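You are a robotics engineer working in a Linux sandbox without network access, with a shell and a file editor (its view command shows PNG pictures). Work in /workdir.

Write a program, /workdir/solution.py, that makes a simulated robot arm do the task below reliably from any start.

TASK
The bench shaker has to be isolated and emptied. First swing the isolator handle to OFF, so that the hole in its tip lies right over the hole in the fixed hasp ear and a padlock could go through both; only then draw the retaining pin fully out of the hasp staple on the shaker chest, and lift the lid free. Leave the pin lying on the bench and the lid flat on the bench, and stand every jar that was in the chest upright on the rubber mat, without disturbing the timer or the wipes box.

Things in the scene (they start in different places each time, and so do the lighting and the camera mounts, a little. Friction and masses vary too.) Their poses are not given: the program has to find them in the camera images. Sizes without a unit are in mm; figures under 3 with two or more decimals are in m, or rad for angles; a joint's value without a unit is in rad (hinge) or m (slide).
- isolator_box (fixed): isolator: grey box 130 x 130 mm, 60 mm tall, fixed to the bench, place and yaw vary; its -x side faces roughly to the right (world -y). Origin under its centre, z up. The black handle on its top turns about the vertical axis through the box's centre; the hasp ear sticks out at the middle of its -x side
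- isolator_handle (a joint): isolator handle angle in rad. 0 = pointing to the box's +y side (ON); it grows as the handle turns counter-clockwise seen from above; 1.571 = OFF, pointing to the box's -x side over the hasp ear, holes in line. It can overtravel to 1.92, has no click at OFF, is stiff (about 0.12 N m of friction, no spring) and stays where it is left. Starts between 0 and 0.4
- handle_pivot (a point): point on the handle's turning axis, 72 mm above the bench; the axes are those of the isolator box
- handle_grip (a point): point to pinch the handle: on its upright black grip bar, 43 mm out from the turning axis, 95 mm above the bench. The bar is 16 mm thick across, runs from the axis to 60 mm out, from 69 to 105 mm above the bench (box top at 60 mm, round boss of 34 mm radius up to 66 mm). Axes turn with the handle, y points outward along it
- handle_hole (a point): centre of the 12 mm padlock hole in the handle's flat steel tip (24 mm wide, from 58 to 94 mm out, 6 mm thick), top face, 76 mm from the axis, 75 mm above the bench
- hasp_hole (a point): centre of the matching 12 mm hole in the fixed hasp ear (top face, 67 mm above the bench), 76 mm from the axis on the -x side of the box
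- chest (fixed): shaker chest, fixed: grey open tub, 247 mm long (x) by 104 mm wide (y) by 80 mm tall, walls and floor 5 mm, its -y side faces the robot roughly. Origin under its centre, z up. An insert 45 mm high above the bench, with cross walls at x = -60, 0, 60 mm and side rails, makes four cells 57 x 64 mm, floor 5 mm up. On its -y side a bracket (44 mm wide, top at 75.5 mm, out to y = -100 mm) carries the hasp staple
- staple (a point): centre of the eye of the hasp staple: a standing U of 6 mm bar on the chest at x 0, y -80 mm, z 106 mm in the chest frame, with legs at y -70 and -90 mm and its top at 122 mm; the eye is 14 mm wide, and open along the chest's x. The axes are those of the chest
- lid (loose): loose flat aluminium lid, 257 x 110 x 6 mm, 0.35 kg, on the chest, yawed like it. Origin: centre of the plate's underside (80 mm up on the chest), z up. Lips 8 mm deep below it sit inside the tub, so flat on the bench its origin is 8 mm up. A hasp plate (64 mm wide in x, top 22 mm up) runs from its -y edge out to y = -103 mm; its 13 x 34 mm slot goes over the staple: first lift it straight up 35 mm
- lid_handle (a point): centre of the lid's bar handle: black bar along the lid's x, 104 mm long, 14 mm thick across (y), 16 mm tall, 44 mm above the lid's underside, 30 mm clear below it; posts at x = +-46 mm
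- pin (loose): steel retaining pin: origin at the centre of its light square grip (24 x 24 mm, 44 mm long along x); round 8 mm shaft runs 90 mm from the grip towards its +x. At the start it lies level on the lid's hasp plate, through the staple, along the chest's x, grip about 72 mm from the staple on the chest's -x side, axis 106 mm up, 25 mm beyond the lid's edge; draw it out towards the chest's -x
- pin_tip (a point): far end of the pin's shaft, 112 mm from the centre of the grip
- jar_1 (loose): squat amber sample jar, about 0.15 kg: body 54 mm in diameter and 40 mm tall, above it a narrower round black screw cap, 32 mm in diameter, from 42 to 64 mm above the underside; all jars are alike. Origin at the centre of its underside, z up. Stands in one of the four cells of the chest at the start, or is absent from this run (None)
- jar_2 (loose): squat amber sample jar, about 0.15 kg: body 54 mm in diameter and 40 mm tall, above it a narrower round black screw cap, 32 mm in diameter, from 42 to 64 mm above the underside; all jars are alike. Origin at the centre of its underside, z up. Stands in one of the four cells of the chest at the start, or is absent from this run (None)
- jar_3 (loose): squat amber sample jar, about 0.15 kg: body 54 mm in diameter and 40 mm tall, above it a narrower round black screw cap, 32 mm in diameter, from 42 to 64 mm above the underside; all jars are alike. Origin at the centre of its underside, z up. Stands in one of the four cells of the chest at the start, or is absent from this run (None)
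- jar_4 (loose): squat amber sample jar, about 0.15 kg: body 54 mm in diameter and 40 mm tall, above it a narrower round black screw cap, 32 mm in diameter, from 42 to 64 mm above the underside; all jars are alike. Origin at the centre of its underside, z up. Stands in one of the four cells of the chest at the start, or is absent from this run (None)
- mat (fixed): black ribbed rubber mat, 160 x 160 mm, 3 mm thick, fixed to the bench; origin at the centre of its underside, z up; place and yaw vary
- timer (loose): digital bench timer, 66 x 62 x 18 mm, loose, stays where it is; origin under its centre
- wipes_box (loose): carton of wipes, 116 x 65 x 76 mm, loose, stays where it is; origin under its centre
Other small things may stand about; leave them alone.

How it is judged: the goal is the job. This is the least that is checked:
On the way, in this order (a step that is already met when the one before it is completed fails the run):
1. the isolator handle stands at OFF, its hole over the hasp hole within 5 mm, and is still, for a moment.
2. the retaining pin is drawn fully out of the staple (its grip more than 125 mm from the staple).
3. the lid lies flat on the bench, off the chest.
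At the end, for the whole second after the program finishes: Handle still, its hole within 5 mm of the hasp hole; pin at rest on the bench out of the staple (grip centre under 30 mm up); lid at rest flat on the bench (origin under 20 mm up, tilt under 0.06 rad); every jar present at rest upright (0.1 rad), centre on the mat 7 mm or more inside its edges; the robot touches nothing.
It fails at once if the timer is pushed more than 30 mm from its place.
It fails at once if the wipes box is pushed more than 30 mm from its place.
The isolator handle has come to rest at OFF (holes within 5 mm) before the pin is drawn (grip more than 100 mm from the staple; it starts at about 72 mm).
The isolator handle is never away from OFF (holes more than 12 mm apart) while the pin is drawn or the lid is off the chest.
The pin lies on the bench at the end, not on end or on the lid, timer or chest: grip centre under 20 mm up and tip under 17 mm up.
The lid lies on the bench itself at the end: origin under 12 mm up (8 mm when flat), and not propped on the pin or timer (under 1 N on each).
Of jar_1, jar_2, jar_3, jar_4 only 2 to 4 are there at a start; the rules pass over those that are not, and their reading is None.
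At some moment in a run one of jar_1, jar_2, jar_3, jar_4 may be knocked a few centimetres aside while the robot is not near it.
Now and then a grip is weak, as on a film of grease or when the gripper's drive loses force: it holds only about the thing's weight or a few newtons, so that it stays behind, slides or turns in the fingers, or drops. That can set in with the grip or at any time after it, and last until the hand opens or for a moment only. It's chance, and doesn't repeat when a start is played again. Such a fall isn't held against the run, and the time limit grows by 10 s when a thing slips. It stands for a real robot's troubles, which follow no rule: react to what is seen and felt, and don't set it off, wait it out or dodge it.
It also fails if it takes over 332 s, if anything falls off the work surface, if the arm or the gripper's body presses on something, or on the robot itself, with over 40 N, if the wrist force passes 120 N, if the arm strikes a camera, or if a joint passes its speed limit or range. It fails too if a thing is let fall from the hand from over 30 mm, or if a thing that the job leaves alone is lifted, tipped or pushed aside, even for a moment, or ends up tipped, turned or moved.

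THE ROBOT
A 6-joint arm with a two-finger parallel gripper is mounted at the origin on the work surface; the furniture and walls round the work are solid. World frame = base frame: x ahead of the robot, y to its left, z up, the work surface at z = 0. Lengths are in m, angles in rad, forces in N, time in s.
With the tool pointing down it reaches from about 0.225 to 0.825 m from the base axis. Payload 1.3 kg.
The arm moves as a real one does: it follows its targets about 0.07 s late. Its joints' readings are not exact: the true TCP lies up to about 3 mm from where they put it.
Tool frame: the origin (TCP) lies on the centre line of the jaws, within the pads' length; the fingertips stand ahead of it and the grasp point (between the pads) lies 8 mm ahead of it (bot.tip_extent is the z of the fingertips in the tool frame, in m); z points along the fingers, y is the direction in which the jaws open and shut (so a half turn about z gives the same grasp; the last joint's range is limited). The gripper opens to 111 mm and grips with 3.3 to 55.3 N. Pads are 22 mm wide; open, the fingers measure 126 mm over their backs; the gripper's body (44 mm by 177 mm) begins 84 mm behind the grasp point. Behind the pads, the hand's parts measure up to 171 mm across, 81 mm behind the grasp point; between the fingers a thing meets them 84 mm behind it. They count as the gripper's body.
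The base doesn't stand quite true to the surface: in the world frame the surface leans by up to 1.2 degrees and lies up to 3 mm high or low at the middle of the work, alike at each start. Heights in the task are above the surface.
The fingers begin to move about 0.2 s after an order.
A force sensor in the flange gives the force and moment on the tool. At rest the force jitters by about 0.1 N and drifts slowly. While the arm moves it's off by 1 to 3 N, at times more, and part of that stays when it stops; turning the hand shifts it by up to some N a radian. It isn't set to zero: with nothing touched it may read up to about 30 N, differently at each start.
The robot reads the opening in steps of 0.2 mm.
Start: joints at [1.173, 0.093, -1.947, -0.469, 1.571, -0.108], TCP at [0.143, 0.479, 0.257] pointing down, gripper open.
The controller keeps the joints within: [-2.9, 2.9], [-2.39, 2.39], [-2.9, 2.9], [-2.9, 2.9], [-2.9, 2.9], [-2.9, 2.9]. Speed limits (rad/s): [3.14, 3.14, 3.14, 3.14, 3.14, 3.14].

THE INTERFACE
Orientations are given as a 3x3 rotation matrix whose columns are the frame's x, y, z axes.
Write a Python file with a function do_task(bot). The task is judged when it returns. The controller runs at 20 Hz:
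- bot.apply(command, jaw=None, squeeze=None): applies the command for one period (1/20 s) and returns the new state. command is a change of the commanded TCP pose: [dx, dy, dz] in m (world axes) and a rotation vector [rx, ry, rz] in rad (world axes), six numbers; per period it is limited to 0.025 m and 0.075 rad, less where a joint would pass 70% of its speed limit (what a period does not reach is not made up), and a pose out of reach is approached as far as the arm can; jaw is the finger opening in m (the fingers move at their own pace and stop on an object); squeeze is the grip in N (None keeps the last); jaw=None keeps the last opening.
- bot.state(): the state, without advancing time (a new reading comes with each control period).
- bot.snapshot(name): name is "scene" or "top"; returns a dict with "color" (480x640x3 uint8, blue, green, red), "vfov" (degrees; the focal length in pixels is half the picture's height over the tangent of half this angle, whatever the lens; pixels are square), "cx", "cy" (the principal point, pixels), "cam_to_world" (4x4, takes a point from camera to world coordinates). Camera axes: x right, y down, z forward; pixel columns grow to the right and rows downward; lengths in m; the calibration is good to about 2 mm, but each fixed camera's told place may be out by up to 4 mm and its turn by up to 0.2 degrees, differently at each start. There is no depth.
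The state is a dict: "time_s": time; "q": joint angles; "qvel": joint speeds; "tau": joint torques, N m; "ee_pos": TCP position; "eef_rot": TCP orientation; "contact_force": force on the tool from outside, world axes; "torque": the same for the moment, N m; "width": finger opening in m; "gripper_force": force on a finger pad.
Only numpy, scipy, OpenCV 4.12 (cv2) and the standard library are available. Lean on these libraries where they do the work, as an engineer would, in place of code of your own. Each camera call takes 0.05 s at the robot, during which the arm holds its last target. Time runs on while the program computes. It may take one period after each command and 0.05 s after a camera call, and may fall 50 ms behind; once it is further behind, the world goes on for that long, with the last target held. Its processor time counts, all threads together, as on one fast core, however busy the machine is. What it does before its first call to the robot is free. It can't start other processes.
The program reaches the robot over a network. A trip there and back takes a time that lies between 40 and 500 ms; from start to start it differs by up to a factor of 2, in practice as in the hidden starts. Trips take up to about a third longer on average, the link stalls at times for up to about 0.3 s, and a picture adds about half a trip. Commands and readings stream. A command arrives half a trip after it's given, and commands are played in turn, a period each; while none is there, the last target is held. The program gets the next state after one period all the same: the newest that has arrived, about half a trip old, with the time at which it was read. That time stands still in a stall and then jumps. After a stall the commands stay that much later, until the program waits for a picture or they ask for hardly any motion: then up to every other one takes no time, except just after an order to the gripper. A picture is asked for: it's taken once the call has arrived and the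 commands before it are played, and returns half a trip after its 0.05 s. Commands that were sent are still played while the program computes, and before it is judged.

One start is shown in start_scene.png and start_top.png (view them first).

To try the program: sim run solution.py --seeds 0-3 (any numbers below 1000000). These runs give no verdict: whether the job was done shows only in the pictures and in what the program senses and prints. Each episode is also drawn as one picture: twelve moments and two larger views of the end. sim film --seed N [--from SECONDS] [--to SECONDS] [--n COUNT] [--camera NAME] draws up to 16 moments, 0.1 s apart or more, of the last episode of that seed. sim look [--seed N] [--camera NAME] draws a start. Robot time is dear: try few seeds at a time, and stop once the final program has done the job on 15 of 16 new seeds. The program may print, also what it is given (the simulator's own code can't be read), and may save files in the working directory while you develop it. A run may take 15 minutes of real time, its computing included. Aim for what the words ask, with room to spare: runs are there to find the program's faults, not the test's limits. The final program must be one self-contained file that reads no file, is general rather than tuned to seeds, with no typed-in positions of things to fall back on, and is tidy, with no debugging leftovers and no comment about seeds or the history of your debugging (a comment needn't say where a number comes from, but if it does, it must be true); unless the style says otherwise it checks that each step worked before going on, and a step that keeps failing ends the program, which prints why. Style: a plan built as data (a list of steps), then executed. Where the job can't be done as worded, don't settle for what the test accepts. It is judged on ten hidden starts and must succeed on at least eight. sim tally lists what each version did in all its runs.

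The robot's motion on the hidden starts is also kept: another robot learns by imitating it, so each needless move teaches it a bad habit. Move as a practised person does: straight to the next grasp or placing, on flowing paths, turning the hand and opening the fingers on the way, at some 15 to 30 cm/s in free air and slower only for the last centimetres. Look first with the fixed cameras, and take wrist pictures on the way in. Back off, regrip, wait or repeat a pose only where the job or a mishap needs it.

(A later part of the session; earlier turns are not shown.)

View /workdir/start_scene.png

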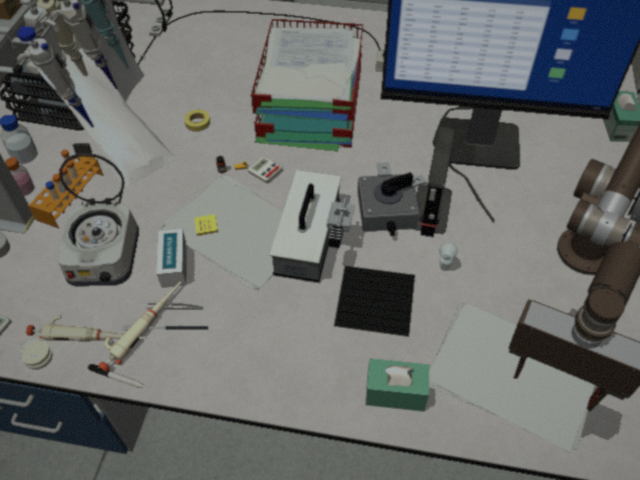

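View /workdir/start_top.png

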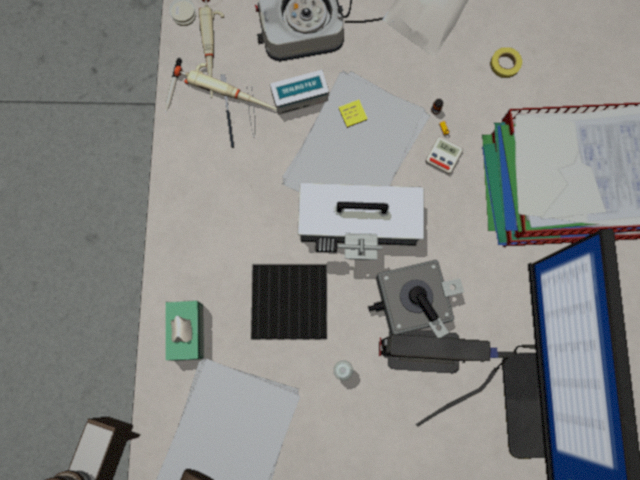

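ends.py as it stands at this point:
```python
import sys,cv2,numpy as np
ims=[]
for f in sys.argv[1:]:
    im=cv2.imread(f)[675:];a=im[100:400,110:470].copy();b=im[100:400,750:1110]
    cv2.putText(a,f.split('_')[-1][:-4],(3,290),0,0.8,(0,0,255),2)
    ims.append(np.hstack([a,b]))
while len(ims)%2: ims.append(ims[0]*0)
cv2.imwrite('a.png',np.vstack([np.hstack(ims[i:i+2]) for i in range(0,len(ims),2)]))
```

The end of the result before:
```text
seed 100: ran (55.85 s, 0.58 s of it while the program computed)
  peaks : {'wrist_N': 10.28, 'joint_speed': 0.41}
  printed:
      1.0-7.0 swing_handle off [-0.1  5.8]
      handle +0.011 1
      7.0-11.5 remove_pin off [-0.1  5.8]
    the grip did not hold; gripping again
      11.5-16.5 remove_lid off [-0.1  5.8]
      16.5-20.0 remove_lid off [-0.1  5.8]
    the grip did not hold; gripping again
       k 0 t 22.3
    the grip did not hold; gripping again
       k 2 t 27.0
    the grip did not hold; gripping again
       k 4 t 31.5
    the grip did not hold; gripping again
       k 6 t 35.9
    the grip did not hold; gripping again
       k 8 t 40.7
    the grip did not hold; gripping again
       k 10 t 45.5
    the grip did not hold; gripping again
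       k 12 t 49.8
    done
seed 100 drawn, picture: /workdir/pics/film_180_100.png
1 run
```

```bash
cd /workdir && awk 'length>120{print FNR": "length}' solution.py; md5sum solution.py; sim run solution.py --seeds 500-505 | sed 's/(forces smoothed.*limit)//' | tee o.txt; python3 ends.py $(grep -o '/workdir/pics/.*png' o.txt)
```

View /workdir/a.png

```text
037653fa1adf1a99726843dc5e3bbf6b  solution.py
seed 500: ran (37.84 s, 0.55 s of it while the program computed)
  peaks : {'wrist_N': 13.81, 'joint_speed': 0.37}
  printed:
    done
seed 501: ran (42.25 s, 0.58 s of it while the program computed)
  peaks : {'wrist_N': 11.03, 'joint_speed': 0.37}
  printed:
    the grip did not hold; gripping again
    done
seed 502: ran (44.0 s, 0.57 s of it while the program computed)
  peaks : {'wrist_N': 18.47, 'joint_speed': 0.39}
  printed:
    done
seed 503: ran (37.95 s, 0.61 s of it while the program computed)
  peaks : {'wrist_N': 9.07, 'joint_speed': 0.37}
  printed:
    done
seed 504: ran (39.37 s, 0.55 s of it while the program computed)
  peaks : {'wrist_N': 8.49, 'joint_speed': 0.38}
  printed:
    done
seed 505: ran (47.12 s, 0.56 s of it while the program computed)
  peaks : {'wrist_N': 20.94, 'joint_speed': 0.45}
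  printed:
    done
seed 500 drawn, picture: /workdir/pics/film_186_500.png
seed 501 drawn, picture: /workdir/pics/film_186_501.png
seed 502 drawn, picture: /workdir/pics/film_186_502.png
seed 503 drawn, picture: /workdir/pics/film_186_503.png
seed 504 drawn, picture: /workdir/pics/film_186_504.png
seed 505 drawn, picture: /workdir/pics/film_186_505.png
6 run
```

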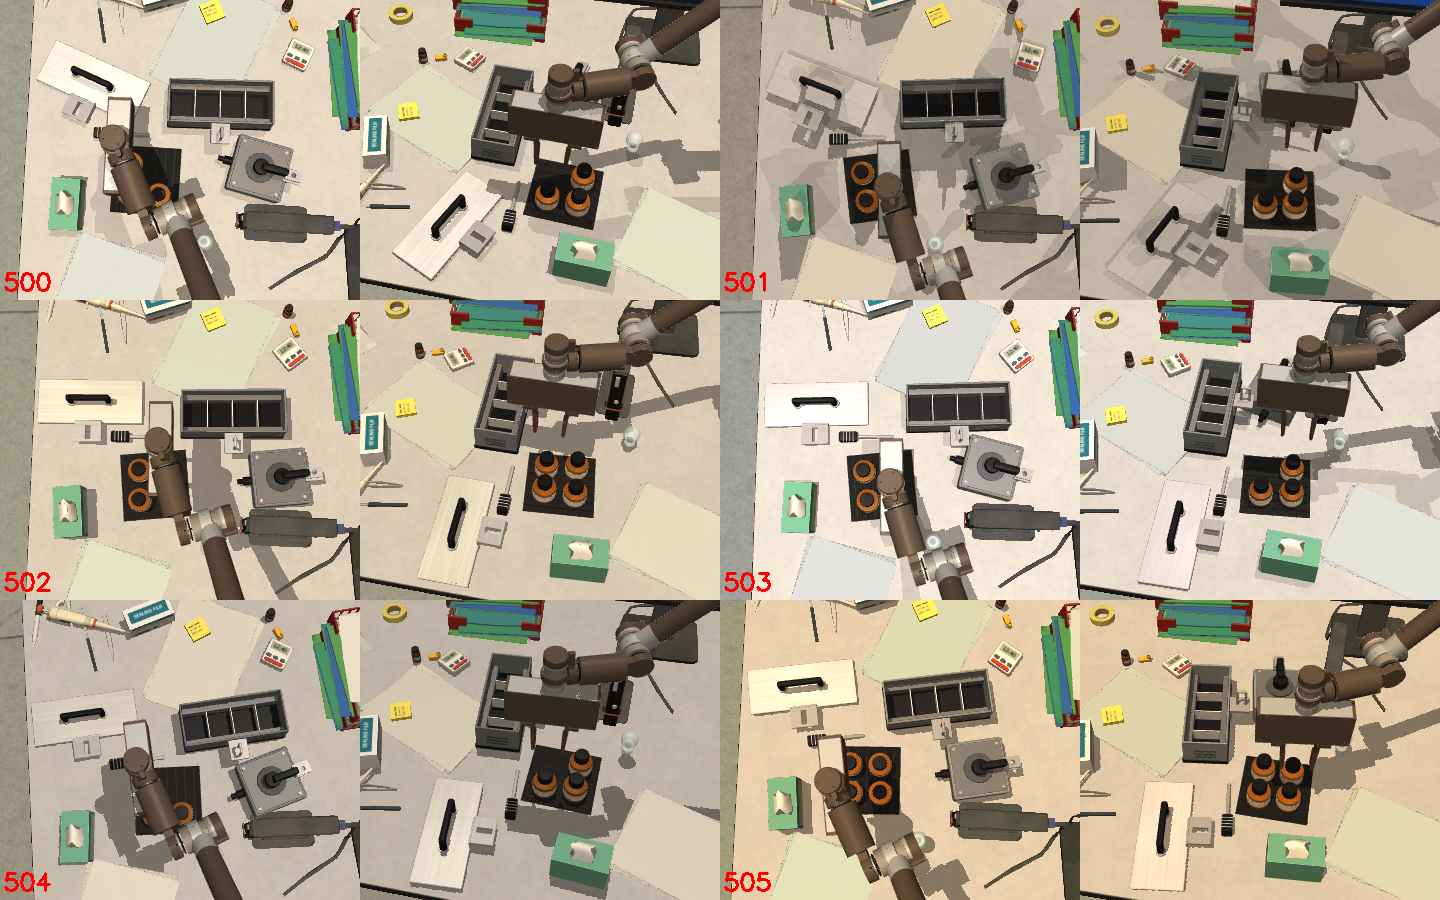

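```bash
cd /workdir && sim run solution.py --seeds 506-510 | sed 's/(forces smoothed.*limit)//' | tee o.txt; python3 ends.py $(grep -o '/workdir/pics/.*png' o.txt)
```

View /workdir/a.png

```text
seed 506: ran (46.44 s, 0.59 s of it while the program computed)
  peaks : {'wrist_N': 8.54, 'joint_speed': 0.36}
  printed:
    the grip did not hold; gripping again
    done
seed 507: ran (34.8 s, 0.57 s of it while the program computed)
  peaks : {'wrist_N': 9.94, 'joint_speed': 0.37}
  printed:
    the grip did not hold; gripping again
    done
seed 508: ran (39.3 s, 0.59 s of it while the program computed)
  peaks : {'wrist_N': 10.16, 'joint_speed': 0.36}
  printed:
    done
seed 509: ran (42.45 s, 0.61 s of it while the program computed)
  peaks : {'wrist_N': 8.99, 'joint_speed': 0.37}
  printed:
    done
seed 510: ran (50.35 s, 0.52 s of it while the program computed)
  peaks : {'wrist_N': 14.41, 'joint_speed': 0.35}
  printed:
    stand a jar on the mat: the lid is not where it was laid
    done
seed 506 drawn, picture: /workdir/pics/film_191_506.png
seed 507 drawn, picture: /workdir/pics/film_191_507.png
seed 508 drawn, picture: /workdir/pics/film_191_508.png
seed 509 drawn, picture: /workdir/pics/film_191_509.png
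seed 510 drawn, picture: /workdir/pics/film_191_510.png
5 run
```

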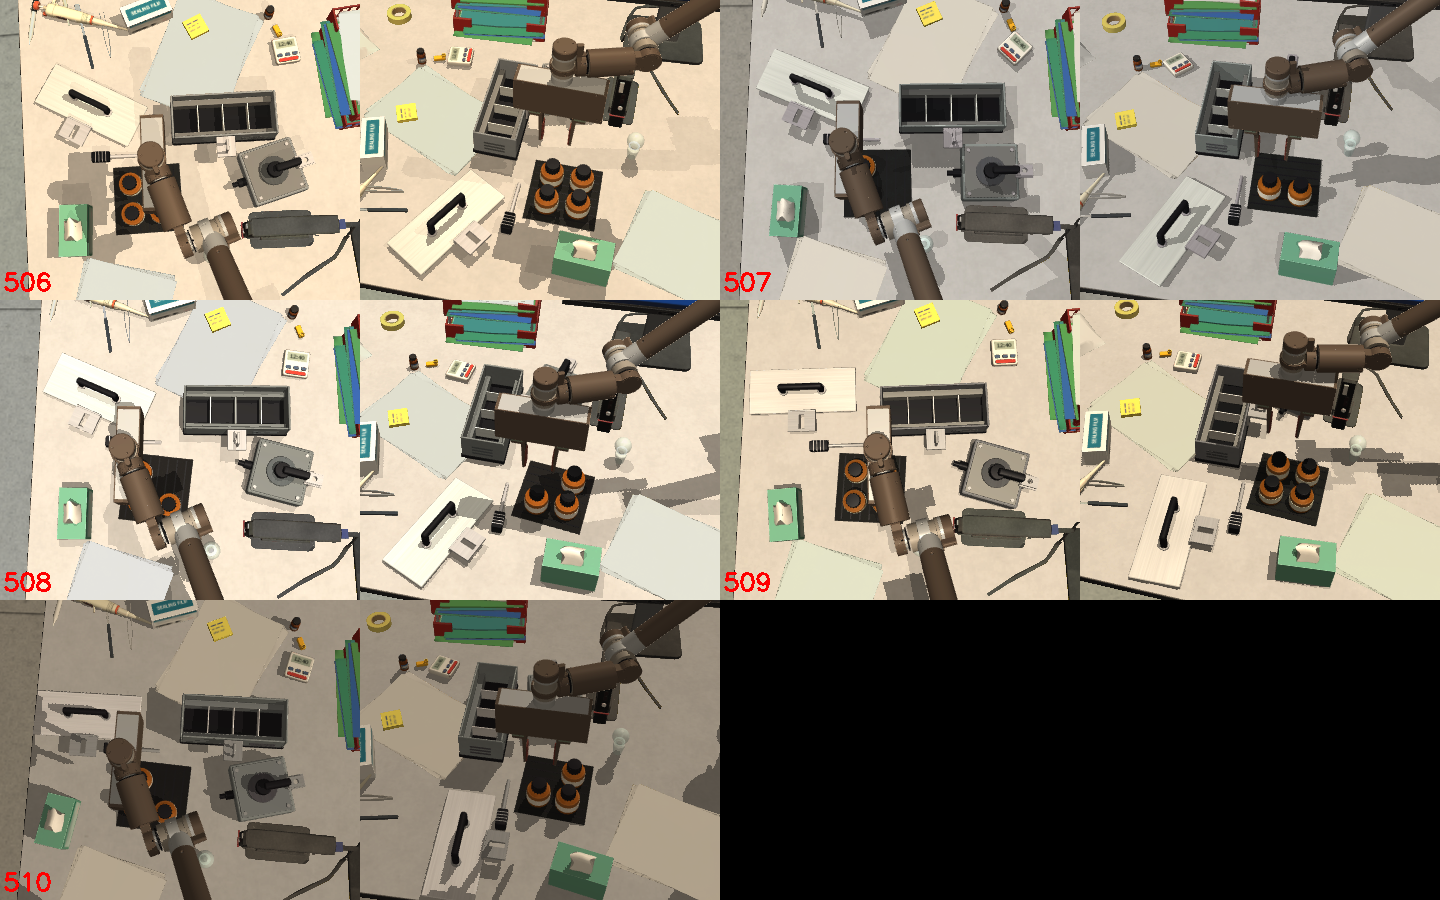

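```bash
cd /workdir && sim run solution.py --seeds 511-515 | sed 's/(forces smoothed.*limit)//' | tee o.txt; python3 ends.py $(grep -o '/workdir/pics/.*png' o.txt)
```

View /workdir/a.png

View /workdir/pics/film_191_510.png

```text
seed 511: ran (33.13 s, 0.56 s of it while the program computed)
  peaks : {'wrist_N': 8.61, 'joint_speed': 0.44}
  printed:
    done
seed 512: ran (36.48 s, 0.62 s of it while the program computed)
  peaks : {'wrist_N': 9.92, 'joint_speed': 0.36}
  printed:
    done
seed 513: ran (37.38 s, 0.58 s of it while the program computed)
  peaks : {'wrist_N': 16.99, 'joint_speed': 0.36}
  printed:
    done
seed 514: ran (44.78 s, 0.6 s of it while the program computed)
  peaks : {'wrist_N': 13.01, 'joint_speed': 0.4}
  printed:
    the grip did not hold; gripping again
    done
seed 515: ran (31.75 s, 0.54 s of it while the program computed)
  peaks : {'wrist_N': 15.19, 'joint_speed': 0.38}
  printed:
    done
seed 511 drawn, picture: /workdir/pics/film_196_511.png
seed 512 drawn, picture: /workdir/pics/film_196_512.png
seed 513 drawn, picture: /workdir/pics/film_196_513.png
seed 514 drawn, picture: /workdir/pics/film_196_514.png
seed 515 drawn, picture: /workdir/pics/film_196_515.png
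5 run
```

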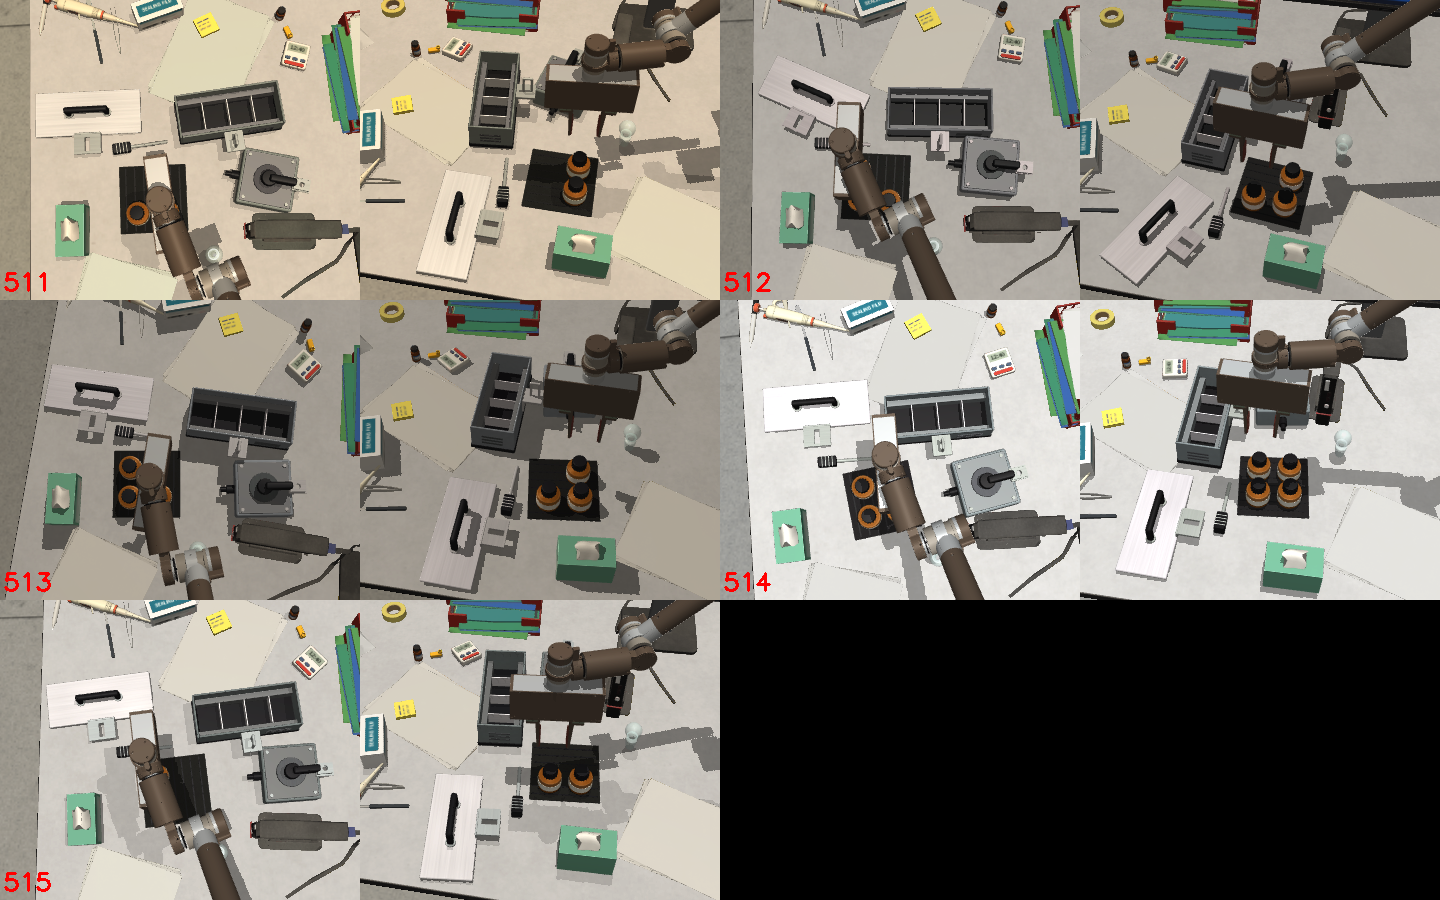

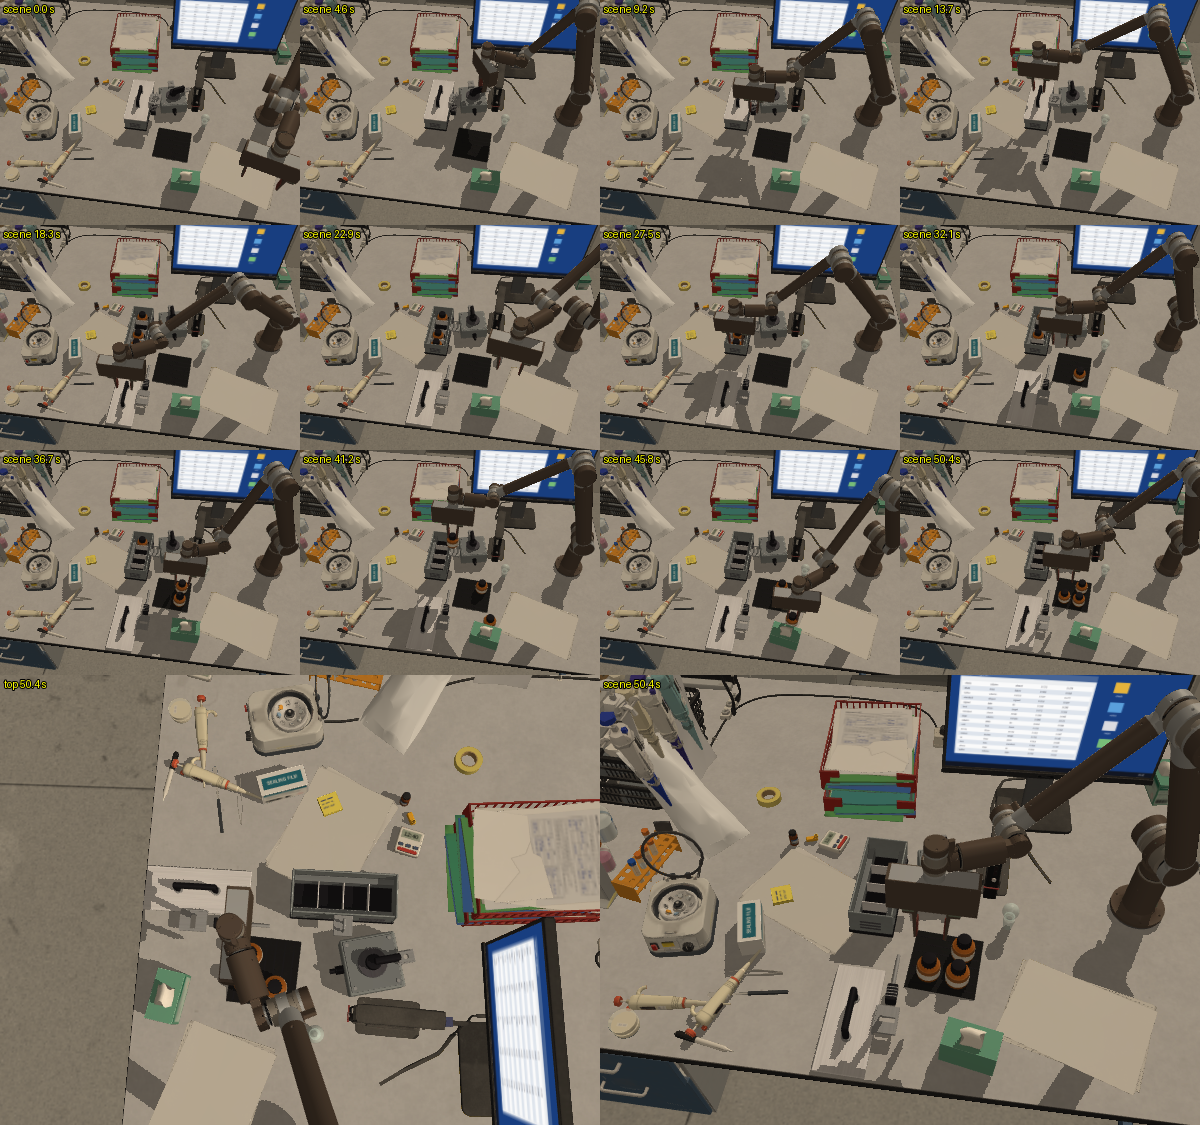

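```bash
cd /workdir && sim film --seed 510 --from 36.5 --to 48.5 --n 16 --camera top
```

```text
picture: /workdir/pics/part_4_510.png
```

View /workdir/pics/part_4_510.png

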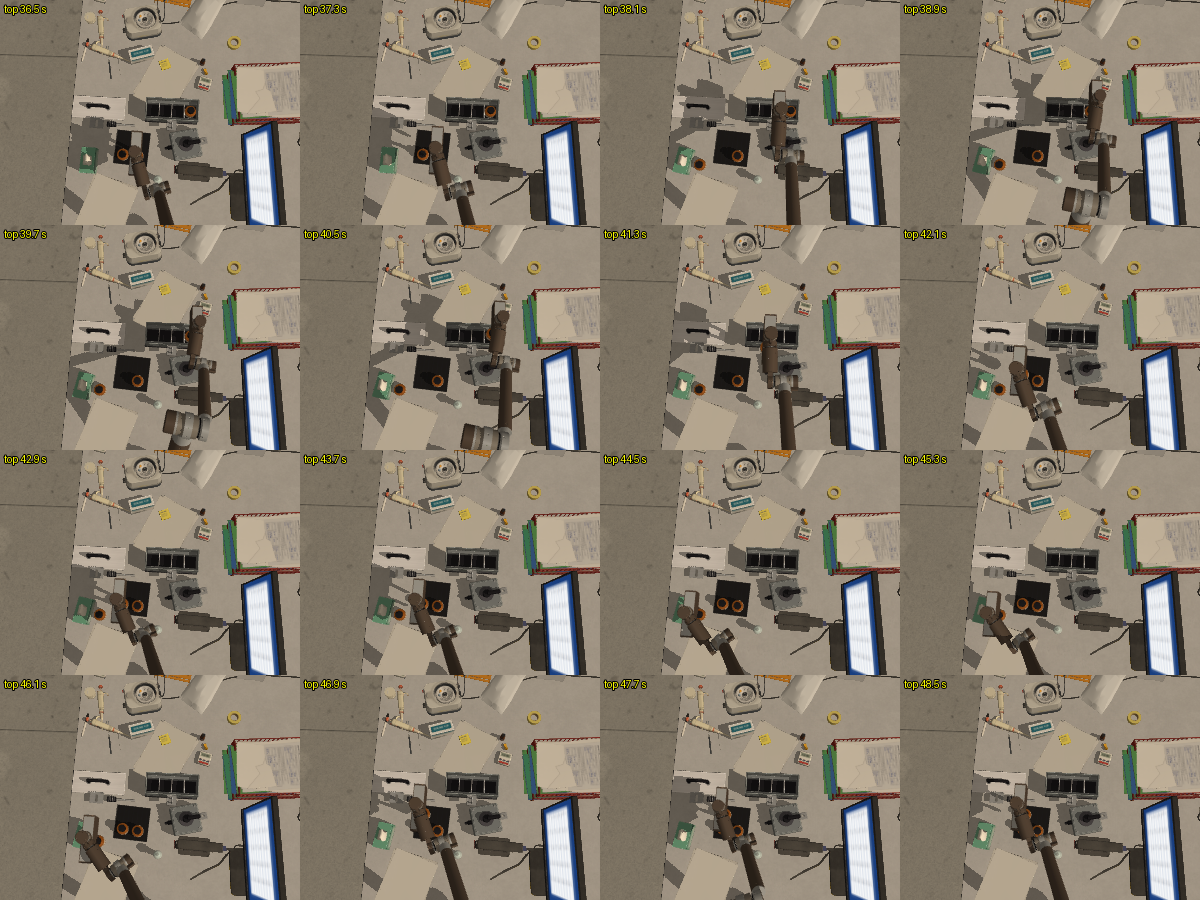

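```bash
cd /workdir && python3 - <<'E'
import cv2,glob,numpy as np
ims=[]
for s in range(500,516):
    im=cv2.imread(glob.glob(f'pics/film_*_{s}.png')[0]);a,b=im[:225,:300],im[450:675,900:]
    d=cv2.absdiff(a,b).max(2);o=(a*0.6).astype(np.uint8);o[d>25]=(0,0,255)
    o=cv2.resize(o[40:215,:250],None,fx=1.7,fy=1.7,interpolation=cv2.INTER_NEAREST);cv2.putText(o,str(s),(3,22),0,.8,(0,255,255),2);ims.append(o)
cv2.imwrite('a.png',np.vstack([np.hstack(ims[i:i+4]) for i in range(0,16,4)]))
E
md5sum solution.py; sim tally | tail -12
```

View /workdir/a.png

View /workdir/pics/film_186_505.png

```text
037653fa1adf1a99726843dc5e3bbf6b  solution.py
version 25, solution.py: 10 runs, on seeds 100-109; peak wrist force 47 N, highest fall 0 mm, largest shift of a thing to be left alone 0 mm
version 26, dev_101.py: 1 runs, on seeds 101; peak wrist force 11 N, highest fall 0 mm, largest shift of a thing to be left alone 0 mm
version 27, grab.py: 103 runs, on seeds 20-59,106,205,207,300-359; peak wrist force 2 N, highest fall 0 mm, largest shift of a thing to be left alone 0 mm
version 28, dev_28.py: 2 runs, on seeds 28,106; peak wrist force 12 N, highest fall 0 mm, largest shift of a thing to be left alone 0 mm
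version 29, solution.py: 11 runs, on seeds 200-210; peak wrist force 14 N, highest fall 0 mm, largest shift of a thing to be left alone 0 mm
version 30, solution.py: 6 runs, on seeds 359,400-404; peak wrist force 45 N, highest fall 2 mm, largest shift of a thing to be left alone 0 mm
version 31, dev_400.py: 1 runs, on seeds 400; peak wrist force 11 N, highest fall 0 mm, largest shift of a thing to be left alone 0 mm
version 32, dev_400.py: 1 runs, on seeds 400; peak wrist force 10 N, highest fall 0 mm, largest shift of a thing to be left alone 0 mm
version 33, dev_400.py: 1 runs, on seeds 400; peak wrist force 37 N, highest fall 10 mm, largest shift of a thing to be left alone 0 mm
version 34, dev_100.py: 1 runs, on seeds 100; peak wrist force 34 N, highest fall 0 mm, largest shift of a thing to be left alone 0 mm
version 35, dev_100.py: 1 runs, on seeds 100; peak wrist force 10 N, highest fall 0 mm, largest shift of a thing to be left alone 0 mm
version 36, solution.py as it stands: 16 runs, on seeds 500-515; peak wrist force 21 N, highest fall 1 mm, largest shift of a thing to be left alone 32 mm
```

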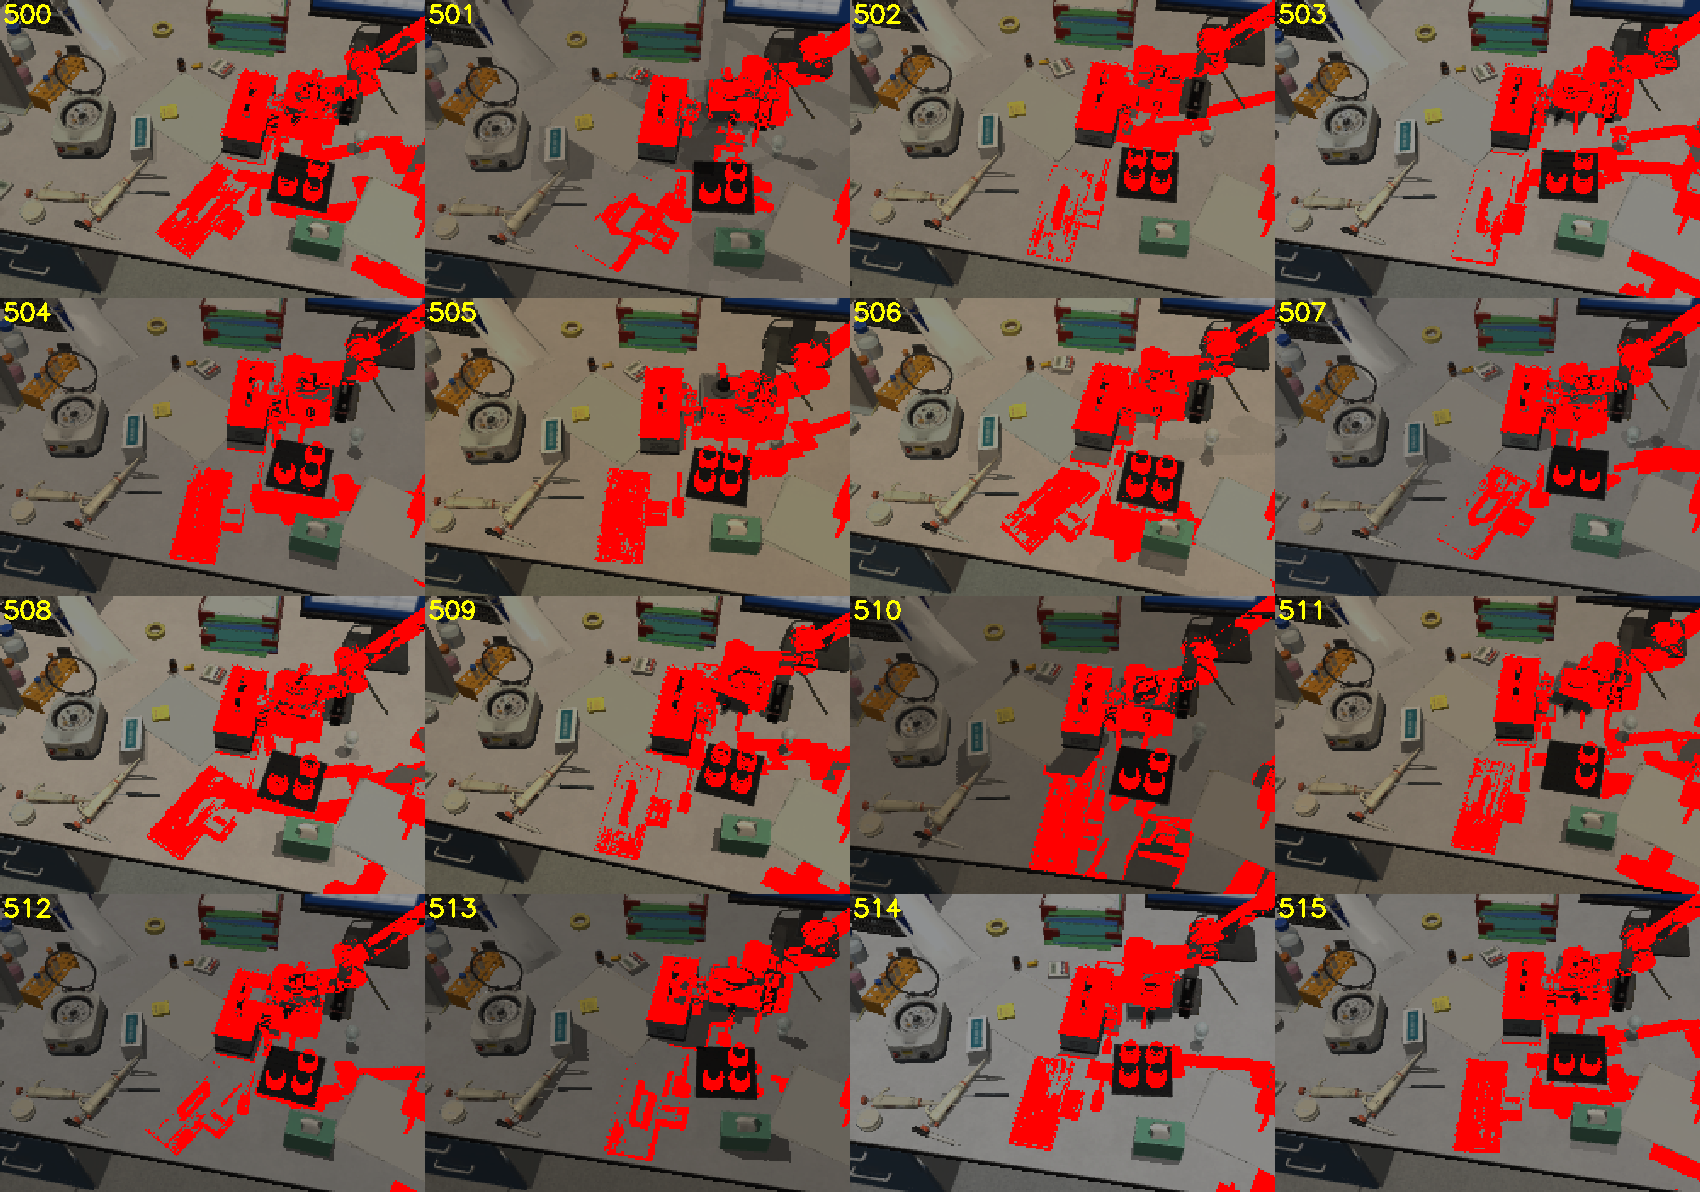

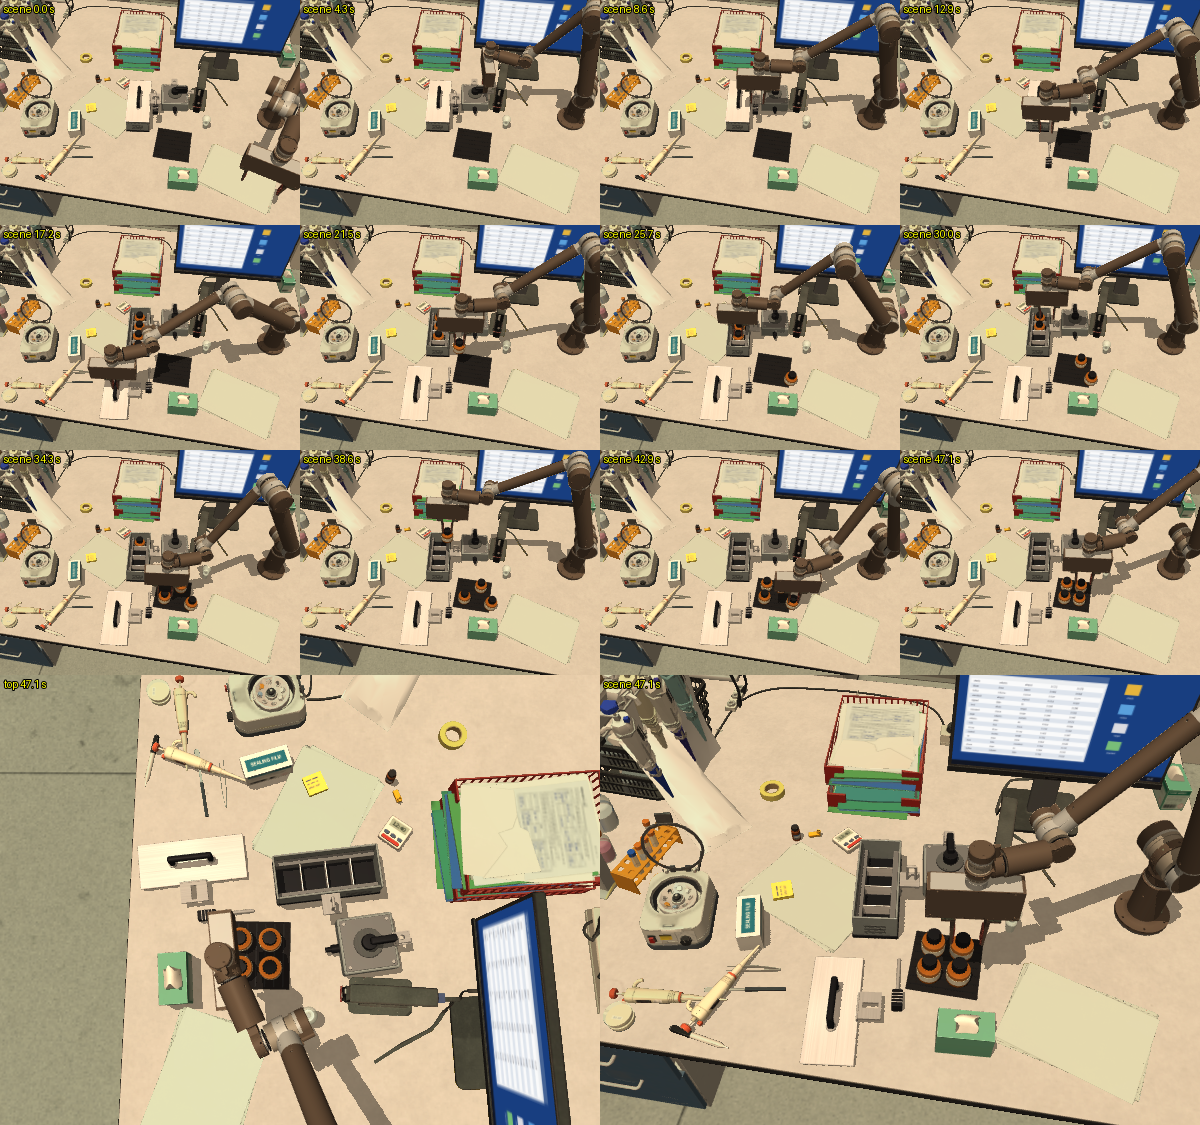

